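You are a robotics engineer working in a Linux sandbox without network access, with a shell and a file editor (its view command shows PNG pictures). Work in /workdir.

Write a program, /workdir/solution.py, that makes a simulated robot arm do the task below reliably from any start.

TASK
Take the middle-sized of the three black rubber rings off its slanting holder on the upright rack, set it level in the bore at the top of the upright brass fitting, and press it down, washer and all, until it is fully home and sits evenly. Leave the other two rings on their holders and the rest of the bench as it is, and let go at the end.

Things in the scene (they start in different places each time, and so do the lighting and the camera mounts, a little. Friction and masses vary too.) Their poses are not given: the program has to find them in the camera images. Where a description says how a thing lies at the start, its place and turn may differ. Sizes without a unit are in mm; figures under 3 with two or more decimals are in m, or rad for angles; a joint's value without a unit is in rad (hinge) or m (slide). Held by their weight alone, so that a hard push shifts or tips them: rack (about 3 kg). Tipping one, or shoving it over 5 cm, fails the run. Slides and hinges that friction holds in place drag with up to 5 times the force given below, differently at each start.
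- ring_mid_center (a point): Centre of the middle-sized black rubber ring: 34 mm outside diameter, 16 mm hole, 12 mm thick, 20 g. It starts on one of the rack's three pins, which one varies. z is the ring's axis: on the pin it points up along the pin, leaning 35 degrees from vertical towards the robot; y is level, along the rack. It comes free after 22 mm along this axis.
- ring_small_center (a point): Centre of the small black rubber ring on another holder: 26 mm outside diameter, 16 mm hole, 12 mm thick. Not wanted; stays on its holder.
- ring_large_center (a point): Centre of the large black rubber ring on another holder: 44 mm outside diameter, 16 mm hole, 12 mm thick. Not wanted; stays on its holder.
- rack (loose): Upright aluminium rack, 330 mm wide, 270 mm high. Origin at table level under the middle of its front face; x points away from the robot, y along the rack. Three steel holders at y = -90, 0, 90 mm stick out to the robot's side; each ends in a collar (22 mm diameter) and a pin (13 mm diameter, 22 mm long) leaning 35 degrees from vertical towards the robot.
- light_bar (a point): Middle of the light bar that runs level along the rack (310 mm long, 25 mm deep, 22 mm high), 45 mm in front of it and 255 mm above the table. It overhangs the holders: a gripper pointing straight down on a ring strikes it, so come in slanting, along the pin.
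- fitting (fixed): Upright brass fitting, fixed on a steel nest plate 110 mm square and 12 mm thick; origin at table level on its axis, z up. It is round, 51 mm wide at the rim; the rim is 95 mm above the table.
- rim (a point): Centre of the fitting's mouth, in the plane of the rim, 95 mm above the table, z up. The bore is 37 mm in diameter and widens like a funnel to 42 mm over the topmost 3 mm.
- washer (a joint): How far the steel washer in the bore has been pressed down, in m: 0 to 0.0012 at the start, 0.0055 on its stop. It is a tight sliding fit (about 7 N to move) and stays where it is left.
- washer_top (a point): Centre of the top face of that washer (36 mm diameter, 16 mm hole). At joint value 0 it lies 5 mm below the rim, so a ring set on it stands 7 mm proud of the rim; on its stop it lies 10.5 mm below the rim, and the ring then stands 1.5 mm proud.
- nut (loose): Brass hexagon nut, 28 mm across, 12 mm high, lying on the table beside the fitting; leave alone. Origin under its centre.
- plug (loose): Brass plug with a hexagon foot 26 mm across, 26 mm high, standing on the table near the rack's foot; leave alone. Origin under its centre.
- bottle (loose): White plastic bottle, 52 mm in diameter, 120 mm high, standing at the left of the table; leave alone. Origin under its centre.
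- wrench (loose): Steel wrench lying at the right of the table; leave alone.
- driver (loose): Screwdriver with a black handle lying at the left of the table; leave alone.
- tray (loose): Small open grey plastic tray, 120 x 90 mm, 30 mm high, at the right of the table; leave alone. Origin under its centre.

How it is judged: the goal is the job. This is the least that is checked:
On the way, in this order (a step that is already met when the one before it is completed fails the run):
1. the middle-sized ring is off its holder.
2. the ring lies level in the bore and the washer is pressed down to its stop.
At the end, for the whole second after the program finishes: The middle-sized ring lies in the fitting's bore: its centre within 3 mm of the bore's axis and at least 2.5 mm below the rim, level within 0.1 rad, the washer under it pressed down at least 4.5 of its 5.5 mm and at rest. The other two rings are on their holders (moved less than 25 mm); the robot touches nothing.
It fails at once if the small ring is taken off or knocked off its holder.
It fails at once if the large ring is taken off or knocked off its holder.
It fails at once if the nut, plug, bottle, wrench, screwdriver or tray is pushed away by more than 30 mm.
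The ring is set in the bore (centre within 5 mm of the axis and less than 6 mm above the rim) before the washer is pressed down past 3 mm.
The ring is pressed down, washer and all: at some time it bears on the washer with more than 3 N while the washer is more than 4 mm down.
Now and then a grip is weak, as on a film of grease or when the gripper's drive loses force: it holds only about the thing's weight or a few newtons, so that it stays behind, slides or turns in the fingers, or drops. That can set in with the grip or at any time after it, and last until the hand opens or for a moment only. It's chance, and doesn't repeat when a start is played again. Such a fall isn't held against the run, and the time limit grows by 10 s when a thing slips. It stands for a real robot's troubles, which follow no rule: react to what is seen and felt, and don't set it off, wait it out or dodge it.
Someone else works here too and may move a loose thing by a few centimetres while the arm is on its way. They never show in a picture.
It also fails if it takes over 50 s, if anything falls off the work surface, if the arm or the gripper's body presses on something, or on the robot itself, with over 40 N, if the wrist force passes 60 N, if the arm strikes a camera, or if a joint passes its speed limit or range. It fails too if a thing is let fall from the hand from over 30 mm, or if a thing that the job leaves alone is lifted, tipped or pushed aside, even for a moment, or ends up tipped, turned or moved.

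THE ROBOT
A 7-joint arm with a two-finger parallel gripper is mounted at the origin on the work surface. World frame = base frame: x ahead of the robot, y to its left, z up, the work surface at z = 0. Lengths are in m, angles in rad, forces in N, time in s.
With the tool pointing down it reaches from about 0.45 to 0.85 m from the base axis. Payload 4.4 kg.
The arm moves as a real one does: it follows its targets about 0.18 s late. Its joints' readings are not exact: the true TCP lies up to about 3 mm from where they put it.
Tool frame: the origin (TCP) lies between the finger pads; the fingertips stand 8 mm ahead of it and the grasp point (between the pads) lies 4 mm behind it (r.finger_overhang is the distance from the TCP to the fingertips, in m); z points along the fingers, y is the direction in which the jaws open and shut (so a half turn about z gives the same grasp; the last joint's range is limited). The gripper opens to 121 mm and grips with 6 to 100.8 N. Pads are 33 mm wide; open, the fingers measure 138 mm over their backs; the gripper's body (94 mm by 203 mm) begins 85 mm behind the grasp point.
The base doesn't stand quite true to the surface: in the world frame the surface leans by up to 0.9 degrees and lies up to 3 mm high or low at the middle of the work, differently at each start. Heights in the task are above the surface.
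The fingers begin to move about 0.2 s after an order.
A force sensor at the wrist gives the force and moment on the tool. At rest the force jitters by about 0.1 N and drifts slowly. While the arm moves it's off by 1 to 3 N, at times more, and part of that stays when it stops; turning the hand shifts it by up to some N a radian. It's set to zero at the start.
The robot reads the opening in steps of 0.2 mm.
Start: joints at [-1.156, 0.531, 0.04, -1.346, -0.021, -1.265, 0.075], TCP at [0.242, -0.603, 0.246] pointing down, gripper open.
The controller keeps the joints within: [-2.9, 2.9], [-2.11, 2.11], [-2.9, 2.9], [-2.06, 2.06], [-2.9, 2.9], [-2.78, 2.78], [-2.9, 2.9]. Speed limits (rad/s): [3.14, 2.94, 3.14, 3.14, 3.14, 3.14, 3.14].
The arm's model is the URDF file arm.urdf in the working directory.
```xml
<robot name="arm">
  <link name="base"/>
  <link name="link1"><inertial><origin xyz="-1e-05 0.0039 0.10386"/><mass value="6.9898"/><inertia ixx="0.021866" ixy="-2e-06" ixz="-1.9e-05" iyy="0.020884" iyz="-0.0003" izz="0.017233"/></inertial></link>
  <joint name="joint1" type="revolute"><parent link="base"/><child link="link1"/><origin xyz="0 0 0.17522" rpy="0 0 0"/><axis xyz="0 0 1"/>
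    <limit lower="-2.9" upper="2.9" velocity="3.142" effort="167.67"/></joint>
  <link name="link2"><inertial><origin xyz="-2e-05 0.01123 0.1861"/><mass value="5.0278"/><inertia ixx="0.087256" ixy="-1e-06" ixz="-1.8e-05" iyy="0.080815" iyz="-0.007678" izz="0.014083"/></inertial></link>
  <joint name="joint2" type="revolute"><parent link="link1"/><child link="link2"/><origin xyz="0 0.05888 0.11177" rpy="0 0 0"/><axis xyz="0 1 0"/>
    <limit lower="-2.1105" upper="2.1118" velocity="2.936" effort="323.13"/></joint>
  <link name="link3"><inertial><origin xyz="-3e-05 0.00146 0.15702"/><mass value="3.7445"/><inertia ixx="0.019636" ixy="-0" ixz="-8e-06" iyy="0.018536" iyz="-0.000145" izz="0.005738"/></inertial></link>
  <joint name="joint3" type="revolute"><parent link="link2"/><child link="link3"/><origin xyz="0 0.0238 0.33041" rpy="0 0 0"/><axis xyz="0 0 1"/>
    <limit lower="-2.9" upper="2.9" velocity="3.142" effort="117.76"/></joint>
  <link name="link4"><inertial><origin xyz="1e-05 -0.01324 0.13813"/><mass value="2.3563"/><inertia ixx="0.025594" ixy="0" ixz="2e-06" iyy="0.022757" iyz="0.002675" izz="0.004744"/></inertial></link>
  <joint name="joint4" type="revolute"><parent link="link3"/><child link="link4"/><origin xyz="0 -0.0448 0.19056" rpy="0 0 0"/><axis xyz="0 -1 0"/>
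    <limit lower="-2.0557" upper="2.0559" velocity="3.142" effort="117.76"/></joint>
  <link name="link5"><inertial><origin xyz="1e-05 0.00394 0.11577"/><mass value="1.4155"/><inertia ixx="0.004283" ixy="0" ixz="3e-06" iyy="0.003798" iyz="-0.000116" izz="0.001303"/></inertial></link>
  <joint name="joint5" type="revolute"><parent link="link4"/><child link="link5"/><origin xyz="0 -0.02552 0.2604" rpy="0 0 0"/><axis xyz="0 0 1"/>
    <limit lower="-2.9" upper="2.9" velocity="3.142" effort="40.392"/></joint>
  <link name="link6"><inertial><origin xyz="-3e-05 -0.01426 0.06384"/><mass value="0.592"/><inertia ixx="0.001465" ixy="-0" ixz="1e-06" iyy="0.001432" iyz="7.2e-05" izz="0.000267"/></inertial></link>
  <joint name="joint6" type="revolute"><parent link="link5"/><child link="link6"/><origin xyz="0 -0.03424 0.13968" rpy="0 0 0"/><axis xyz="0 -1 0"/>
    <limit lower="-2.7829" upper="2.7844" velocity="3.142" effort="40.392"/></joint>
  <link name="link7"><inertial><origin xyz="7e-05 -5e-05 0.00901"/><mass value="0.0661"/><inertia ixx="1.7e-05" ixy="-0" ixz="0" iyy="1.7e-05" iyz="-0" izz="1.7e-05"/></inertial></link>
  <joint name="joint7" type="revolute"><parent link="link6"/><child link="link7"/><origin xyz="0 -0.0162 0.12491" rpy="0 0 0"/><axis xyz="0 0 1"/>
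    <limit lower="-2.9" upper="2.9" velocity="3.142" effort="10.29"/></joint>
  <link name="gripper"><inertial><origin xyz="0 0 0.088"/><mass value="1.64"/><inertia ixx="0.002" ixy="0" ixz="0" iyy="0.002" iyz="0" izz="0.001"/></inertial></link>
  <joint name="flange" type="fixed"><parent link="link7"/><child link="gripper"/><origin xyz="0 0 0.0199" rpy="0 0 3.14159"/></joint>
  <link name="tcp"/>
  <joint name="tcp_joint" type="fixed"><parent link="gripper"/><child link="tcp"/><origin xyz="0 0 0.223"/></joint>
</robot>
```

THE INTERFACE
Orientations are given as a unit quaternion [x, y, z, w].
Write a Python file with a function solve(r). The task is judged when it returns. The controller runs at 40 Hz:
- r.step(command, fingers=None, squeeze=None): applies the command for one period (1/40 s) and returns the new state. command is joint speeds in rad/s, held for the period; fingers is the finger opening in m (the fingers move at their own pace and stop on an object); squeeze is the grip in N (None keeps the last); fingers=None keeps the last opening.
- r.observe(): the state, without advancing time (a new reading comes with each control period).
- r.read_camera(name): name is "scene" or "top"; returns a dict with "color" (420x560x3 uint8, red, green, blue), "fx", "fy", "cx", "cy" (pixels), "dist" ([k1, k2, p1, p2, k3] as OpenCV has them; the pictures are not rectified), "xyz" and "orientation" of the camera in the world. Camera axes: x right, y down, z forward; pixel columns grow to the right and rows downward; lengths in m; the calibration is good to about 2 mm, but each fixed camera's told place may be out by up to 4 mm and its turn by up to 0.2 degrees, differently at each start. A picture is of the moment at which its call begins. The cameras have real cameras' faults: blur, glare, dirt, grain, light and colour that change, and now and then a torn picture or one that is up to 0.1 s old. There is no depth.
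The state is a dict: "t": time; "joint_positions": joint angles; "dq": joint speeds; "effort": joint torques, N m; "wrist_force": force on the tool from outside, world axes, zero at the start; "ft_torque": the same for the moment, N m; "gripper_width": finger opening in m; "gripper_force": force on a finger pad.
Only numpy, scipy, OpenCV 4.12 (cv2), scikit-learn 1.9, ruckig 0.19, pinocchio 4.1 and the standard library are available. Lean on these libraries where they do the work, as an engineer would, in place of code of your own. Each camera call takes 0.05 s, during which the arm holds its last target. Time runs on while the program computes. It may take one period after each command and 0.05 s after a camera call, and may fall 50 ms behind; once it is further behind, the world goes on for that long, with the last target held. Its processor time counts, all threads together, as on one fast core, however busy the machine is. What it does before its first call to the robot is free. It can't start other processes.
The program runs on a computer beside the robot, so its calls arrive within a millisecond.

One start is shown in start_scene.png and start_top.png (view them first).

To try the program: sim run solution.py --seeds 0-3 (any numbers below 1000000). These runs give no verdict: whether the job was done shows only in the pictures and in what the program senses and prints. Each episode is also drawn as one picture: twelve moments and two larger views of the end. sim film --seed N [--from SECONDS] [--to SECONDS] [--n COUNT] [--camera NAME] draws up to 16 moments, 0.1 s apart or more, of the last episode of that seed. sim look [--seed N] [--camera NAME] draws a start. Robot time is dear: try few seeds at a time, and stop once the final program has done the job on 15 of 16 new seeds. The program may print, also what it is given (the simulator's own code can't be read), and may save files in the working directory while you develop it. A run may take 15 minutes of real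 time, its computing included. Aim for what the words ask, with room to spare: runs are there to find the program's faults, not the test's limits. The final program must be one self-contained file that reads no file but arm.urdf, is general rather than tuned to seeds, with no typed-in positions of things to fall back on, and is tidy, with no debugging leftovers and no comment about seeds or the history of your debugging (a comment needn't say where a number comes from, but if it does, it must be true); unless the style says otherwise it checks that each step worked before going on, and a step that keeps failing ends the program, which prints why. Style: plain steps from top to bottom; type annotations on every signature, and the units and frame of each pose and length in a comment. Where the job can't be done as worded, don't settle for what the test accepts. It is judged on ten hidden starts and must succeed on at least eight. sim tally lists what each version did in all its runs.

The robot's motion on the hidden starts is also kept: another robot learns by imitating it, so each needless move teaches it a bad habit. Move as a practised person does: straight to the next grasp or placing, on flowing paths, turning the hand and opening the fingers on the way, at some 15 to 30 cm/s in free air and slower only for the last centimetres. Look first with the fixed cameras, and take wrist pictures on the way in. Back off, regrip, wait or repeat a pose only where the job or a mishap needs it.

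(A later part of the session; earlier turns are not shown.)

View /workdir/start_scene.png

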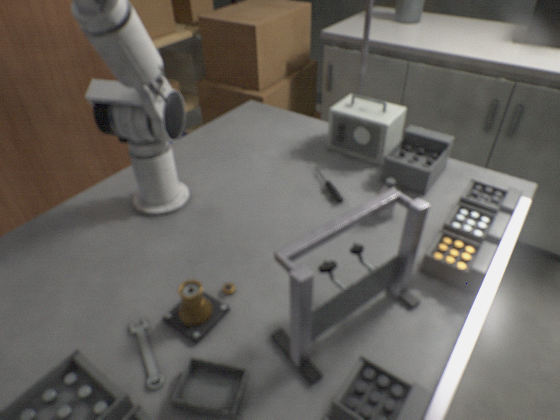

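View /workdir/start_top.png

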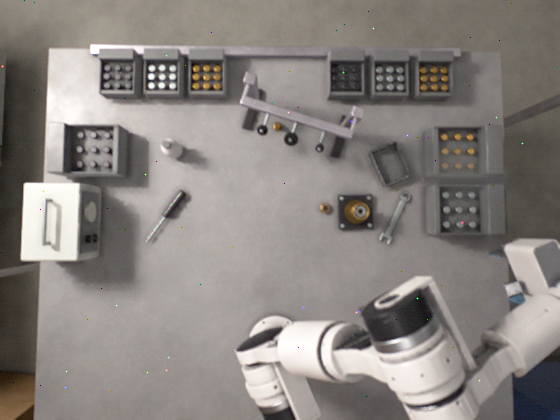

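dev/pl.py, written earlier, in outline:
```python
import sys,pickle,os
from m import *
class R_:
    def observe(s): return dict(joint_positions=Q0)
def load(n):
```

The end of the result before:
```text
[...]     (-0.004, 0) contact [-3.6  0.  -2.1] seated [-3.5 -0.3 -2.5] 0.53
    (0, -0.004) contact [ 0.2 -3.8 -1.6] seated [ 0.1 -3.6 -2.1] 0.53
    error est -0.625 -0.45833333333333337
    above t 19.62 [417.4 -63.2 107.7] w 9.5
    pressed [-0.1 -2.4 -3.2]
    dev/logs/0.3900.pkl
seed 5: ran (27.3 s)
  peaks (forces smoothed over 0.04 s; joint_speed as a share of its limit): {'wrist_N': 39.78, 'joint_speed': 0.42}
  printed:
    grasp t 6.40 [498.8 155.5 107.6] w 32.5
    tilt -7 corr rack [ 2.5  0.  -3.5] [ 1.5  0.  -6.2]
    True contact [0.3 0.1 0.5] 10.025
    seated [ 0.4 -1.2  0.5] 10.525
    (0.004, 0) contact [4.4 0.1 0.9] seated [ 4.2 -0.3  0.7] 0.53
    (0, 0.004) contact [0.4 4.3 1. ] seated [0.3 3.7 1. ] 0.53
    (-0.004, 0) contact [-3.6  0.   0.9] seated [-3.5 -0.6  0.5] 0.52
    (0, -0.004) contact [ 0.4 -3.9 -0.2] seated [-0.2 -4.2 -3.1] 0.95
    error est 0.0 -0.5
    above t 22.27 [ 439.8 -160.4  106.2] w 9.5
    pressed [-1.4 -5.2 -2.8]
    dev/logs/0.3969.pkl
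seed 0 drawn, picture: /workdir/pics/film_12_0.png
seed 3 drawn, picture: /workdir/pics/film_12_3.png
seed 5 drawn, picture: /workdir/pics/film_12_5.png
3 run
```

```bash
cd /workdir/dev; cat > pe.py <<'E'
from pl import *
d=load(sys.argv[1]);m=(d['t']>float(sys.argv[2]))&(d['t']<float(sys.argv[3]));Tn=turn(d['act'][m][-1,3])
F=d['F'][m];M=d['M'][m];F=F-F[:4].mean(0);M=M-M[:4].mean(0);z=np.array([hand_axes(p)[:,2] for p in d['act'][m]])
e=np.cross(UP,M-np.cross(.24*z,F))/np.maximum(F[:,2:],3)*(F[:,2:]>2)
o=d['act'][m][0,:3]
plot(d['t'][m],[('F',np.clip(F@Tn,-8,18)),('e',np.clip((e@Tn)[:,:2]*1e3,-25,25)),('z act/cmd',np.minimum(np.c_[d['act'][m,2],d['cmd'][m,2]]*1e3,d['act'][m,2].min()*1e3+14)),('xy act, cmd',np.c_[((d['act'][m,:3]-o)@Tn)[:,:2],((d['cmd'][m,:3]-o)@Tn)[:,:2]]*1e3),('w',np.clip(d['w'][m]*1e3,30,35))],sys.argv[4])
E
python pe.py 0.3969 9.6 26 /tmp/a.png;python pe.py 0.3871 8.5 23 /tmp/b.png
```

View /tmp/a.png

View /tmp/b.png

View /workdir/pics/film_12_5.png

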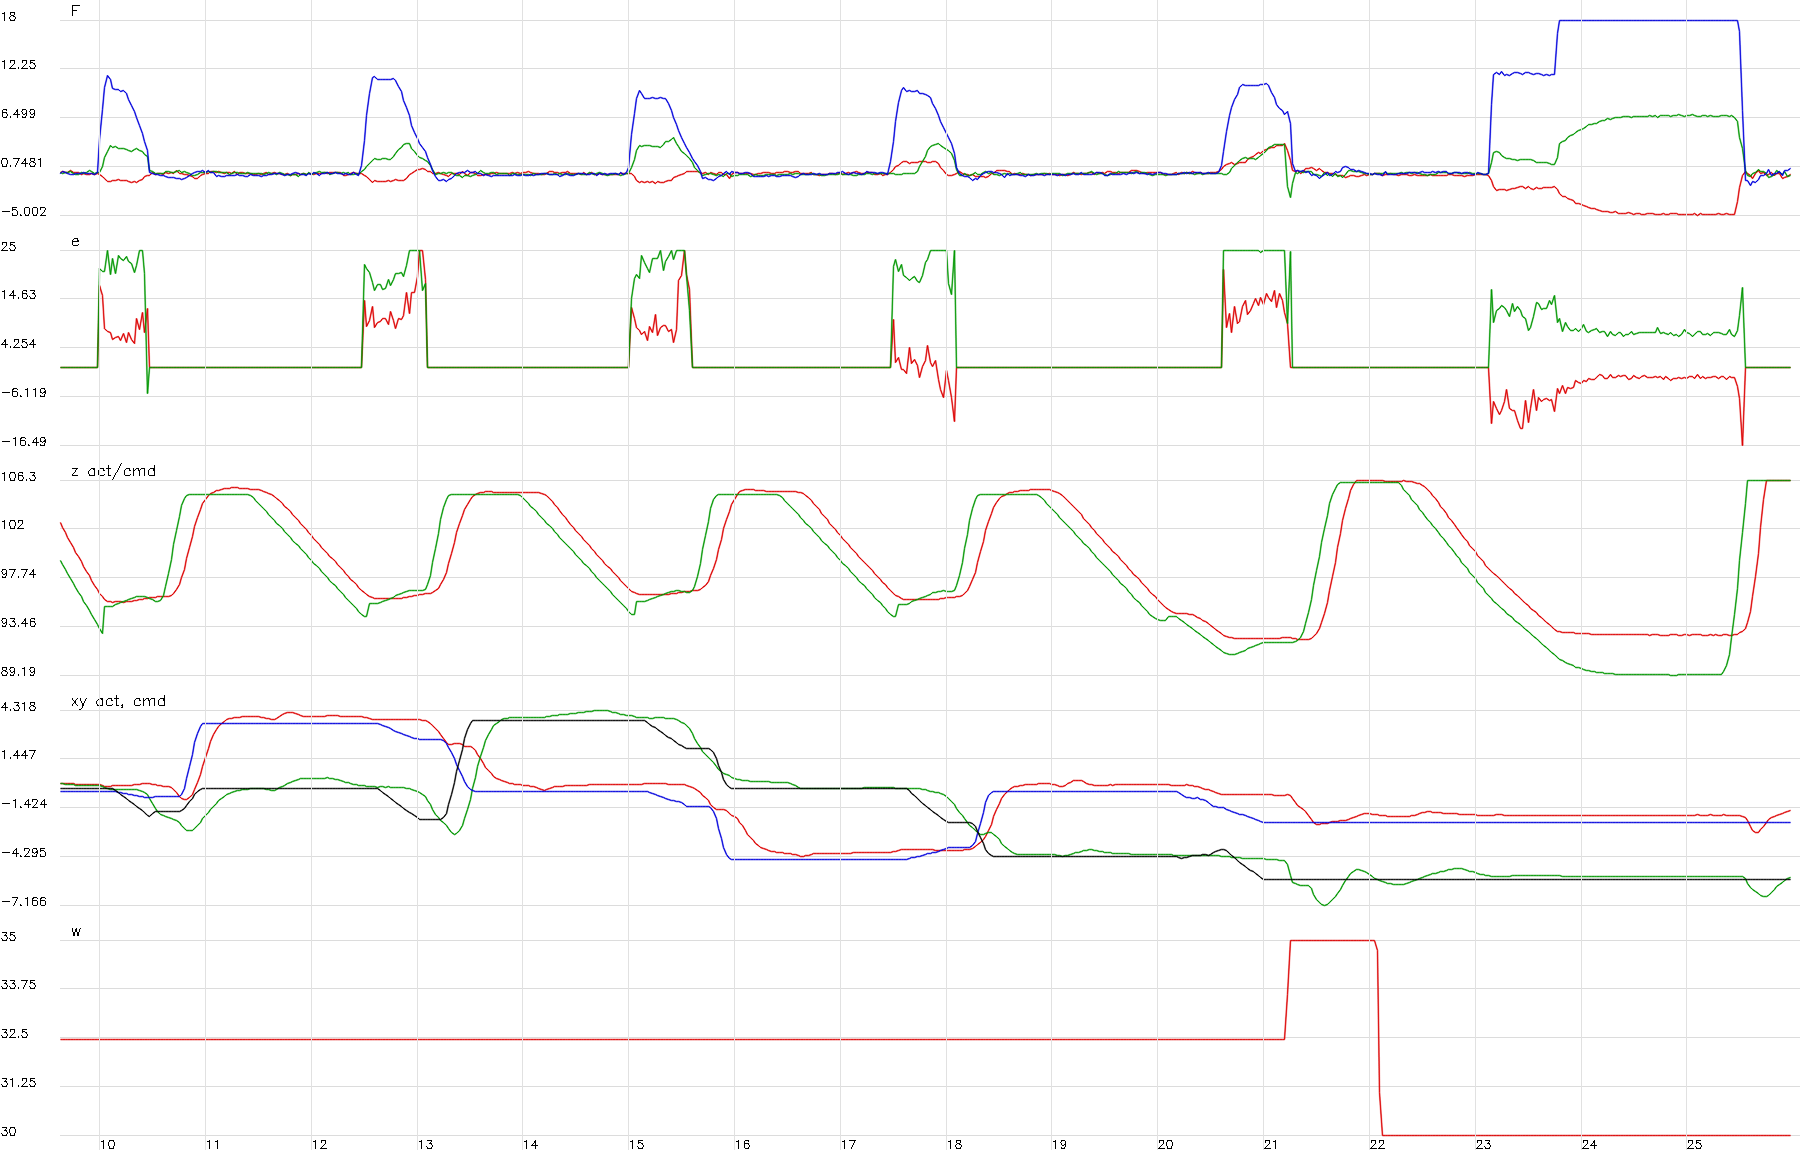

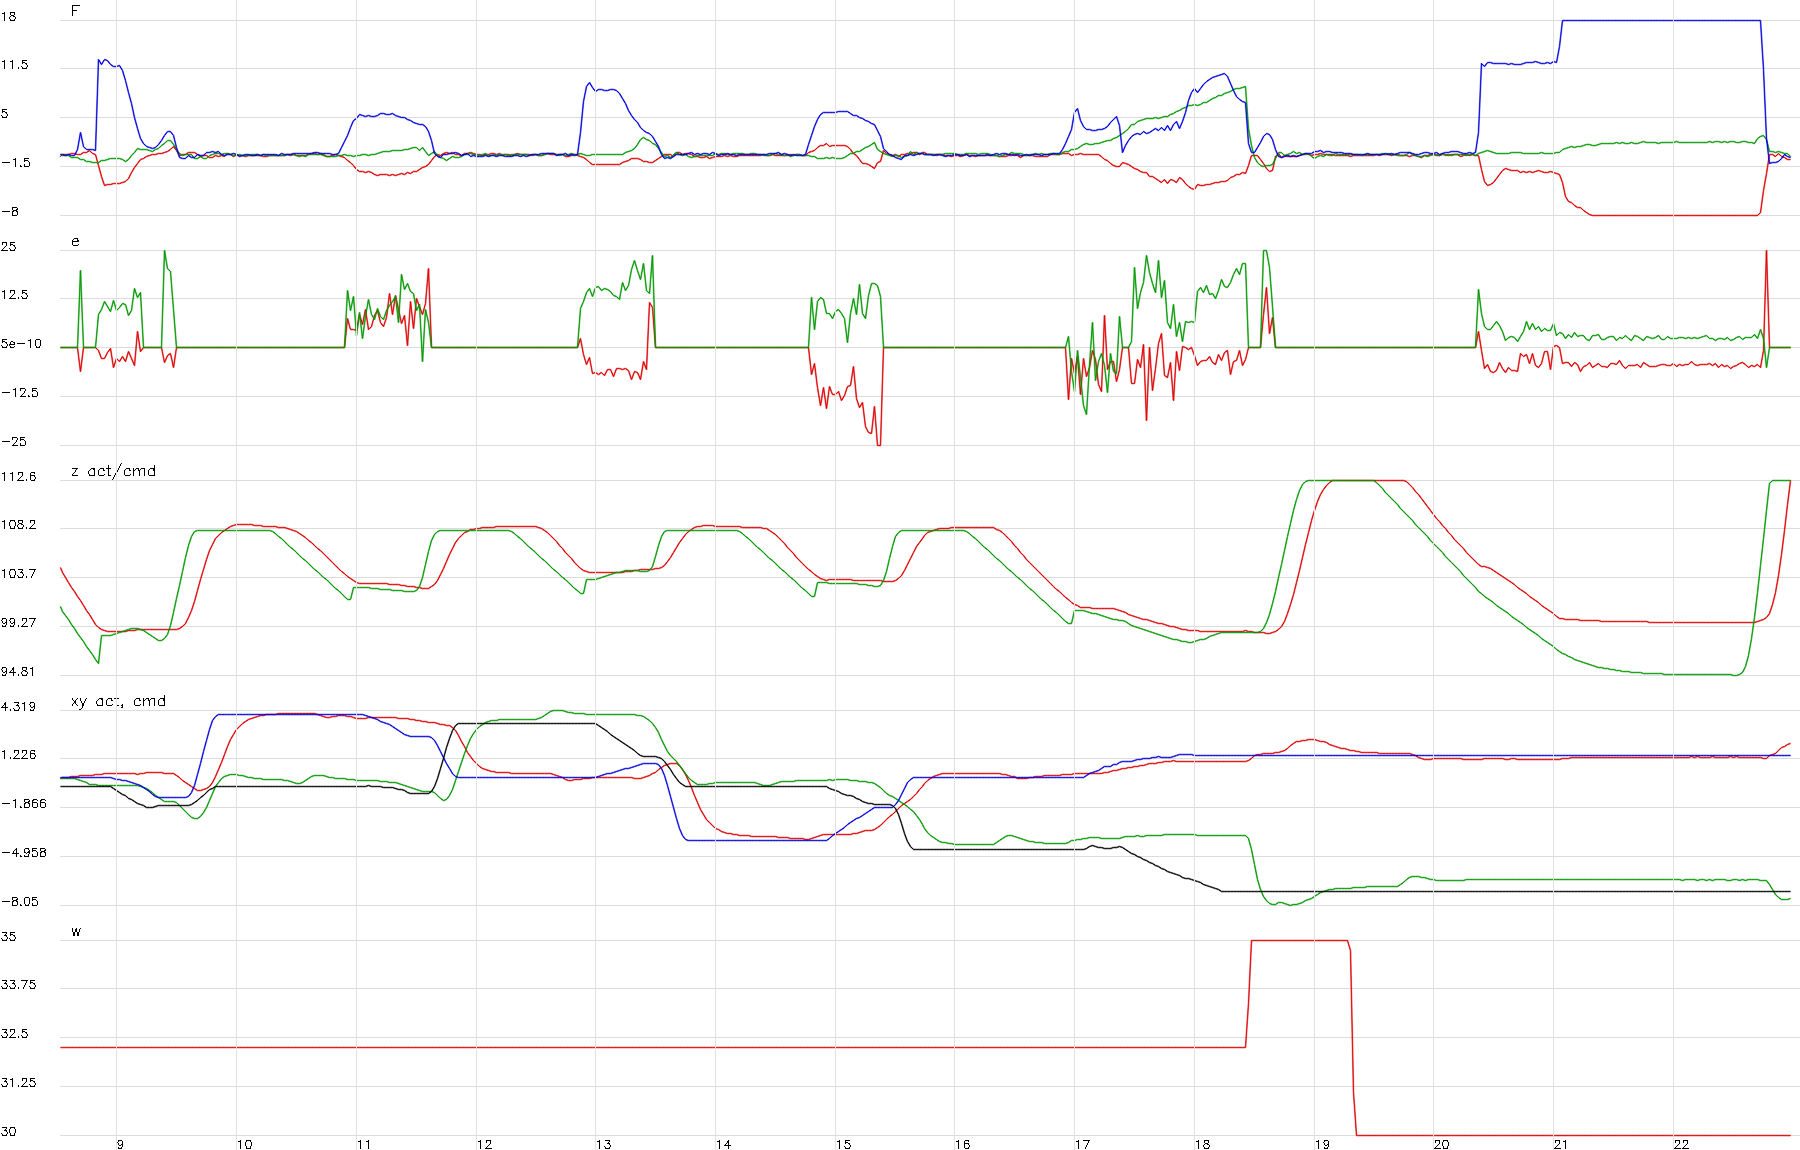

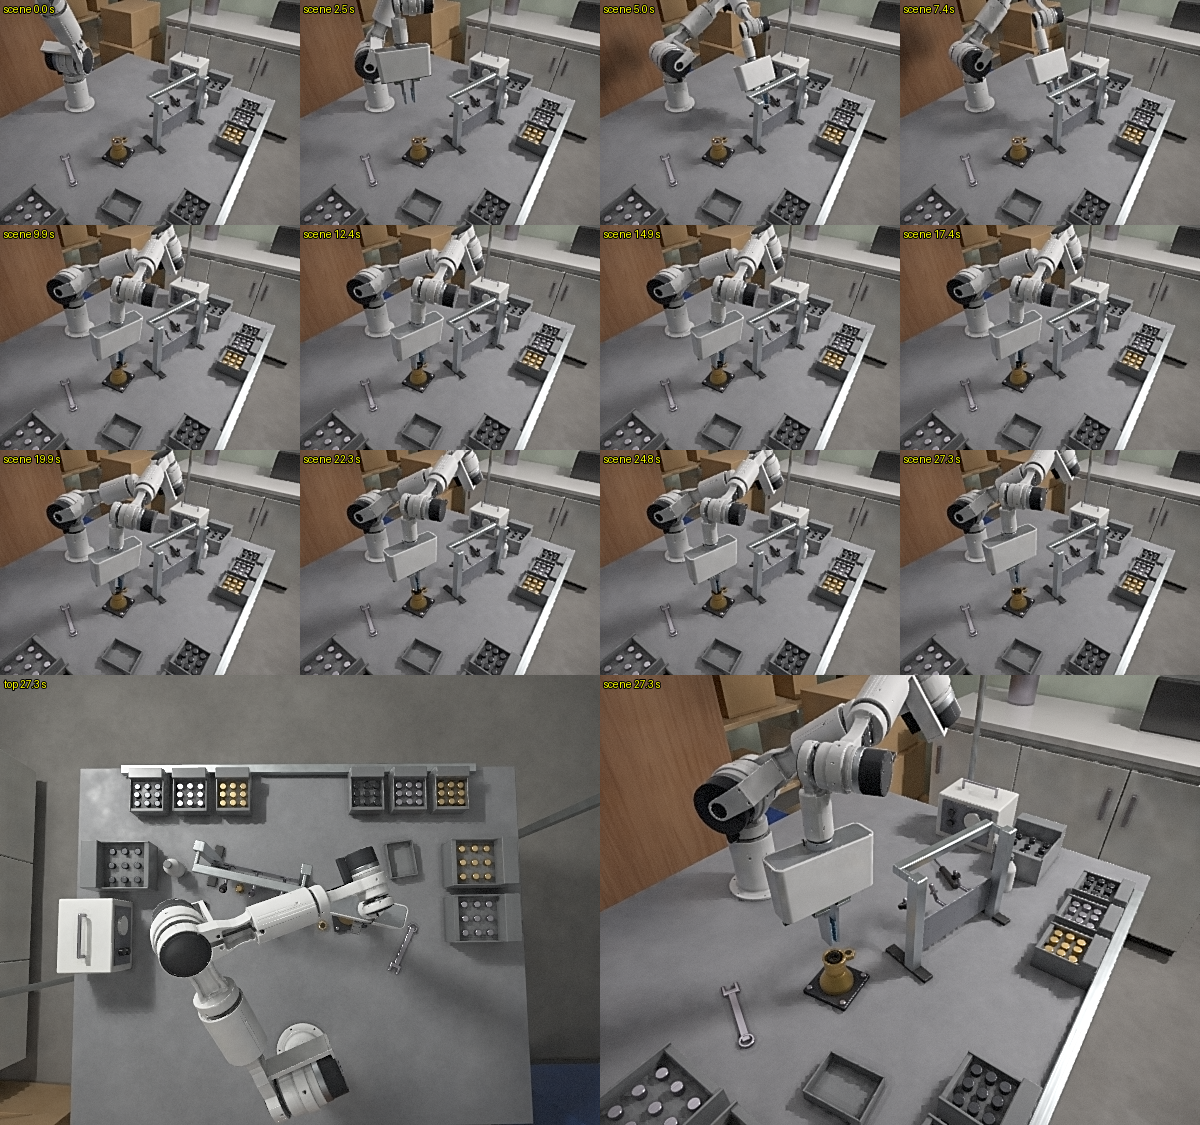

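```bash
cd /workdir/dev; cat > pc.py <<'E'
from pl import *
np.set_printoptions(precision=1,suppress=True)
for n in sys.argv[1:]:
    d=load(n);F=d['F'];M=d['M'];print(n);last=0
    for i in range(300,len(F)-12):
        if F[i,2]-F[i-8:i-3,2].mean()>3 and i>last+45 and abs(F[i-8:i-3,2].mean())<2.5:
            last=i;Tn=turn(d['act'][i,3]);f=F[i+2:i+8].mean(0)-F[i-12:i-5].mean(0);m=M[i+2:i+8].mean(0)-M[i-12:i-5].mean(0);z=hand_axes(d['act'][i])[:,2]
            print(' t %.1f z %.1f'%(d['t'][i],d['act'][i+6,2]*1e3),f@Tn,[ (np.cross(UP,m-np.cross(L*z,f))/f[2]@Tn*1e3)[:2] for L in (.24,.257,.27)])
E
python pc.py 0.3554 0.3871 0.3900 0.3969
```

```text
0.3554
 t 13.4 z 98.7 [-3.8  1.7 11.6] [array([-2. , 11.5]), array([3.6, 9.1]), array([7.9, 7.2])]
 t 15.4 z 103.0 [-2.1  0.7  6. ] [array([19.9,  7.9]), array([25.8,  5.8]), array([30.3,  4.2])]
 t 17.4 z 103.5 [-0.9 -0.2 10.2] [array([ 1.3, 16.5]), array([ 2.7, 16.9]), array([ 3.8, 17.2])]
 t 19.4 z 102.4 [1.4 0.1 5.3] [array([2. , 2.1]), array([-2.5,  1.7]), array([-5.9,  1.4])]
 t 21.4 z 102.1 [-0.9  2.   7.2] [array([ 2.5, -9.8]), array([  4.8, -14.6]), array([  6.5, -18.2])]
 t 23.4 z 104.1 [-1.5  0.9  9. ] [array([ 3.2, 17. ]), array([ 5.9, 15.3]), array([ 8.1, 13.9])]
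 t 25.8 z 98.1 [-2.3  0.5 11.4] [array([0.8, 7.5]), array([4.1, 6.8]), array([6.7, 6.3])]
 t 29.1 z 102.2 [-2.3  0.6 11.6] [array([-0.9,  8.6]), array([2.5, 7.8]), array([5.1, 7.2])]
0.3871
 t 8.8 z 98.8 [-4.  -0.3 11.7] [array([-1. ,  7.8]), array([4.8, 8.2]), array([9.2, 8.6])]
 t 10.9 z 103.2 [-2.2  0.1  5. ] [array([7.5, 3.9]), array([15.1,  3.7]), array([21. ,  3.5])]
 t 12.9 z 104.2 [-1.2 -0.1  8.9] [array([-3.6, 17. ]), array([-1.3, 17.1]), array([ 0.4, 17.2])]
 t 14.8 z 103.5 [ 1.3 -0.4  5.6] [array([-13.5,   9. ]), array([-17.5,  10.3]), array([-20.6,  11.3])]
 t 17.0 z 100.9 [0.2 1.1 4.1] [array([-10.3,   2.1]), array([-11.2,  -2.7]), array([-11.8,  -6.4])]
 t 20.4 z 104.0 [-3.3  0.3 11.9] [array([-5.4,  5.4]), array([-0.7,  5. ]), array([2.9, 4.6])]
0.3900
 t 8.7 z 92.1 [-0.7  4.4 15.9] [array([10.9, -2.4]), array([14.6, -7. ]), array([ 17.5, -10.5])]
 t 11.0 z 94.1 [-1.   0.9  6.9] [array([11.8,  7.3]), array([17.2,  5. ]), array([21.3,  3.3])]
 t 13.2 z 94.5 [-0.9  2.1 10.7] [array([ 2.6, 23. ]), array([ 7. , 19.7]), array([10.3, 17.2])]
 t 15.6 z 92.8 [ 1.   1.9 12.8] [array([-2.1,  9.1]), array([-0.5,  6.6]), array([0.7, 4.7])]
 t 17.9 z 93.3 [-1.   3.1  8.6] [array([ 0.4, -6.3]), array([  5.3, -12.4]), array([  9.1, -17.1])]
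 t 20.5 z 97.7 [ 0.1 -0.1  0.5] [array([-49.1,  88.5]), array([-54.4,  93.8]), array([-58.5,  97.8])]
0.3969
 t 10.0 z 95.6 [-0.9  2.8 10.4] [array([ 6.6, 20.4]), array([10.2, 16. ]), array([12.8, 12.5])]
 t 12.5 z 95.9 [-0.9  1.5 10.9] [array([ 8.1, 17.3]), array([11.5, 15. ]), array([14.2, 13.2])]
 t 15.0 z 96.3 [-0.9  3.2  9.1] [array([ 3.6, 16.6]), array([ 7.2, 10.6]), array([10.1,  6. ])]
 t 17.5 z 95.8 [1.2 0.  9.5] [array([-1. , 16.4]), array([-1.1, 16.3]), array([-1.1, 16.3])]
 t 20.6 z 92.4 [1.2 1.4 9.4] [array([ 9.6, 24.8]), array([ 9.5, 22.3]), array([ 9.4, 20.5])]
 t 23.1 z 97.0 [-1.7  2.1 11.7] [array([ 2.7, 11.2]), array([5.2, 8.2]), array([7. , 5.9])]
```

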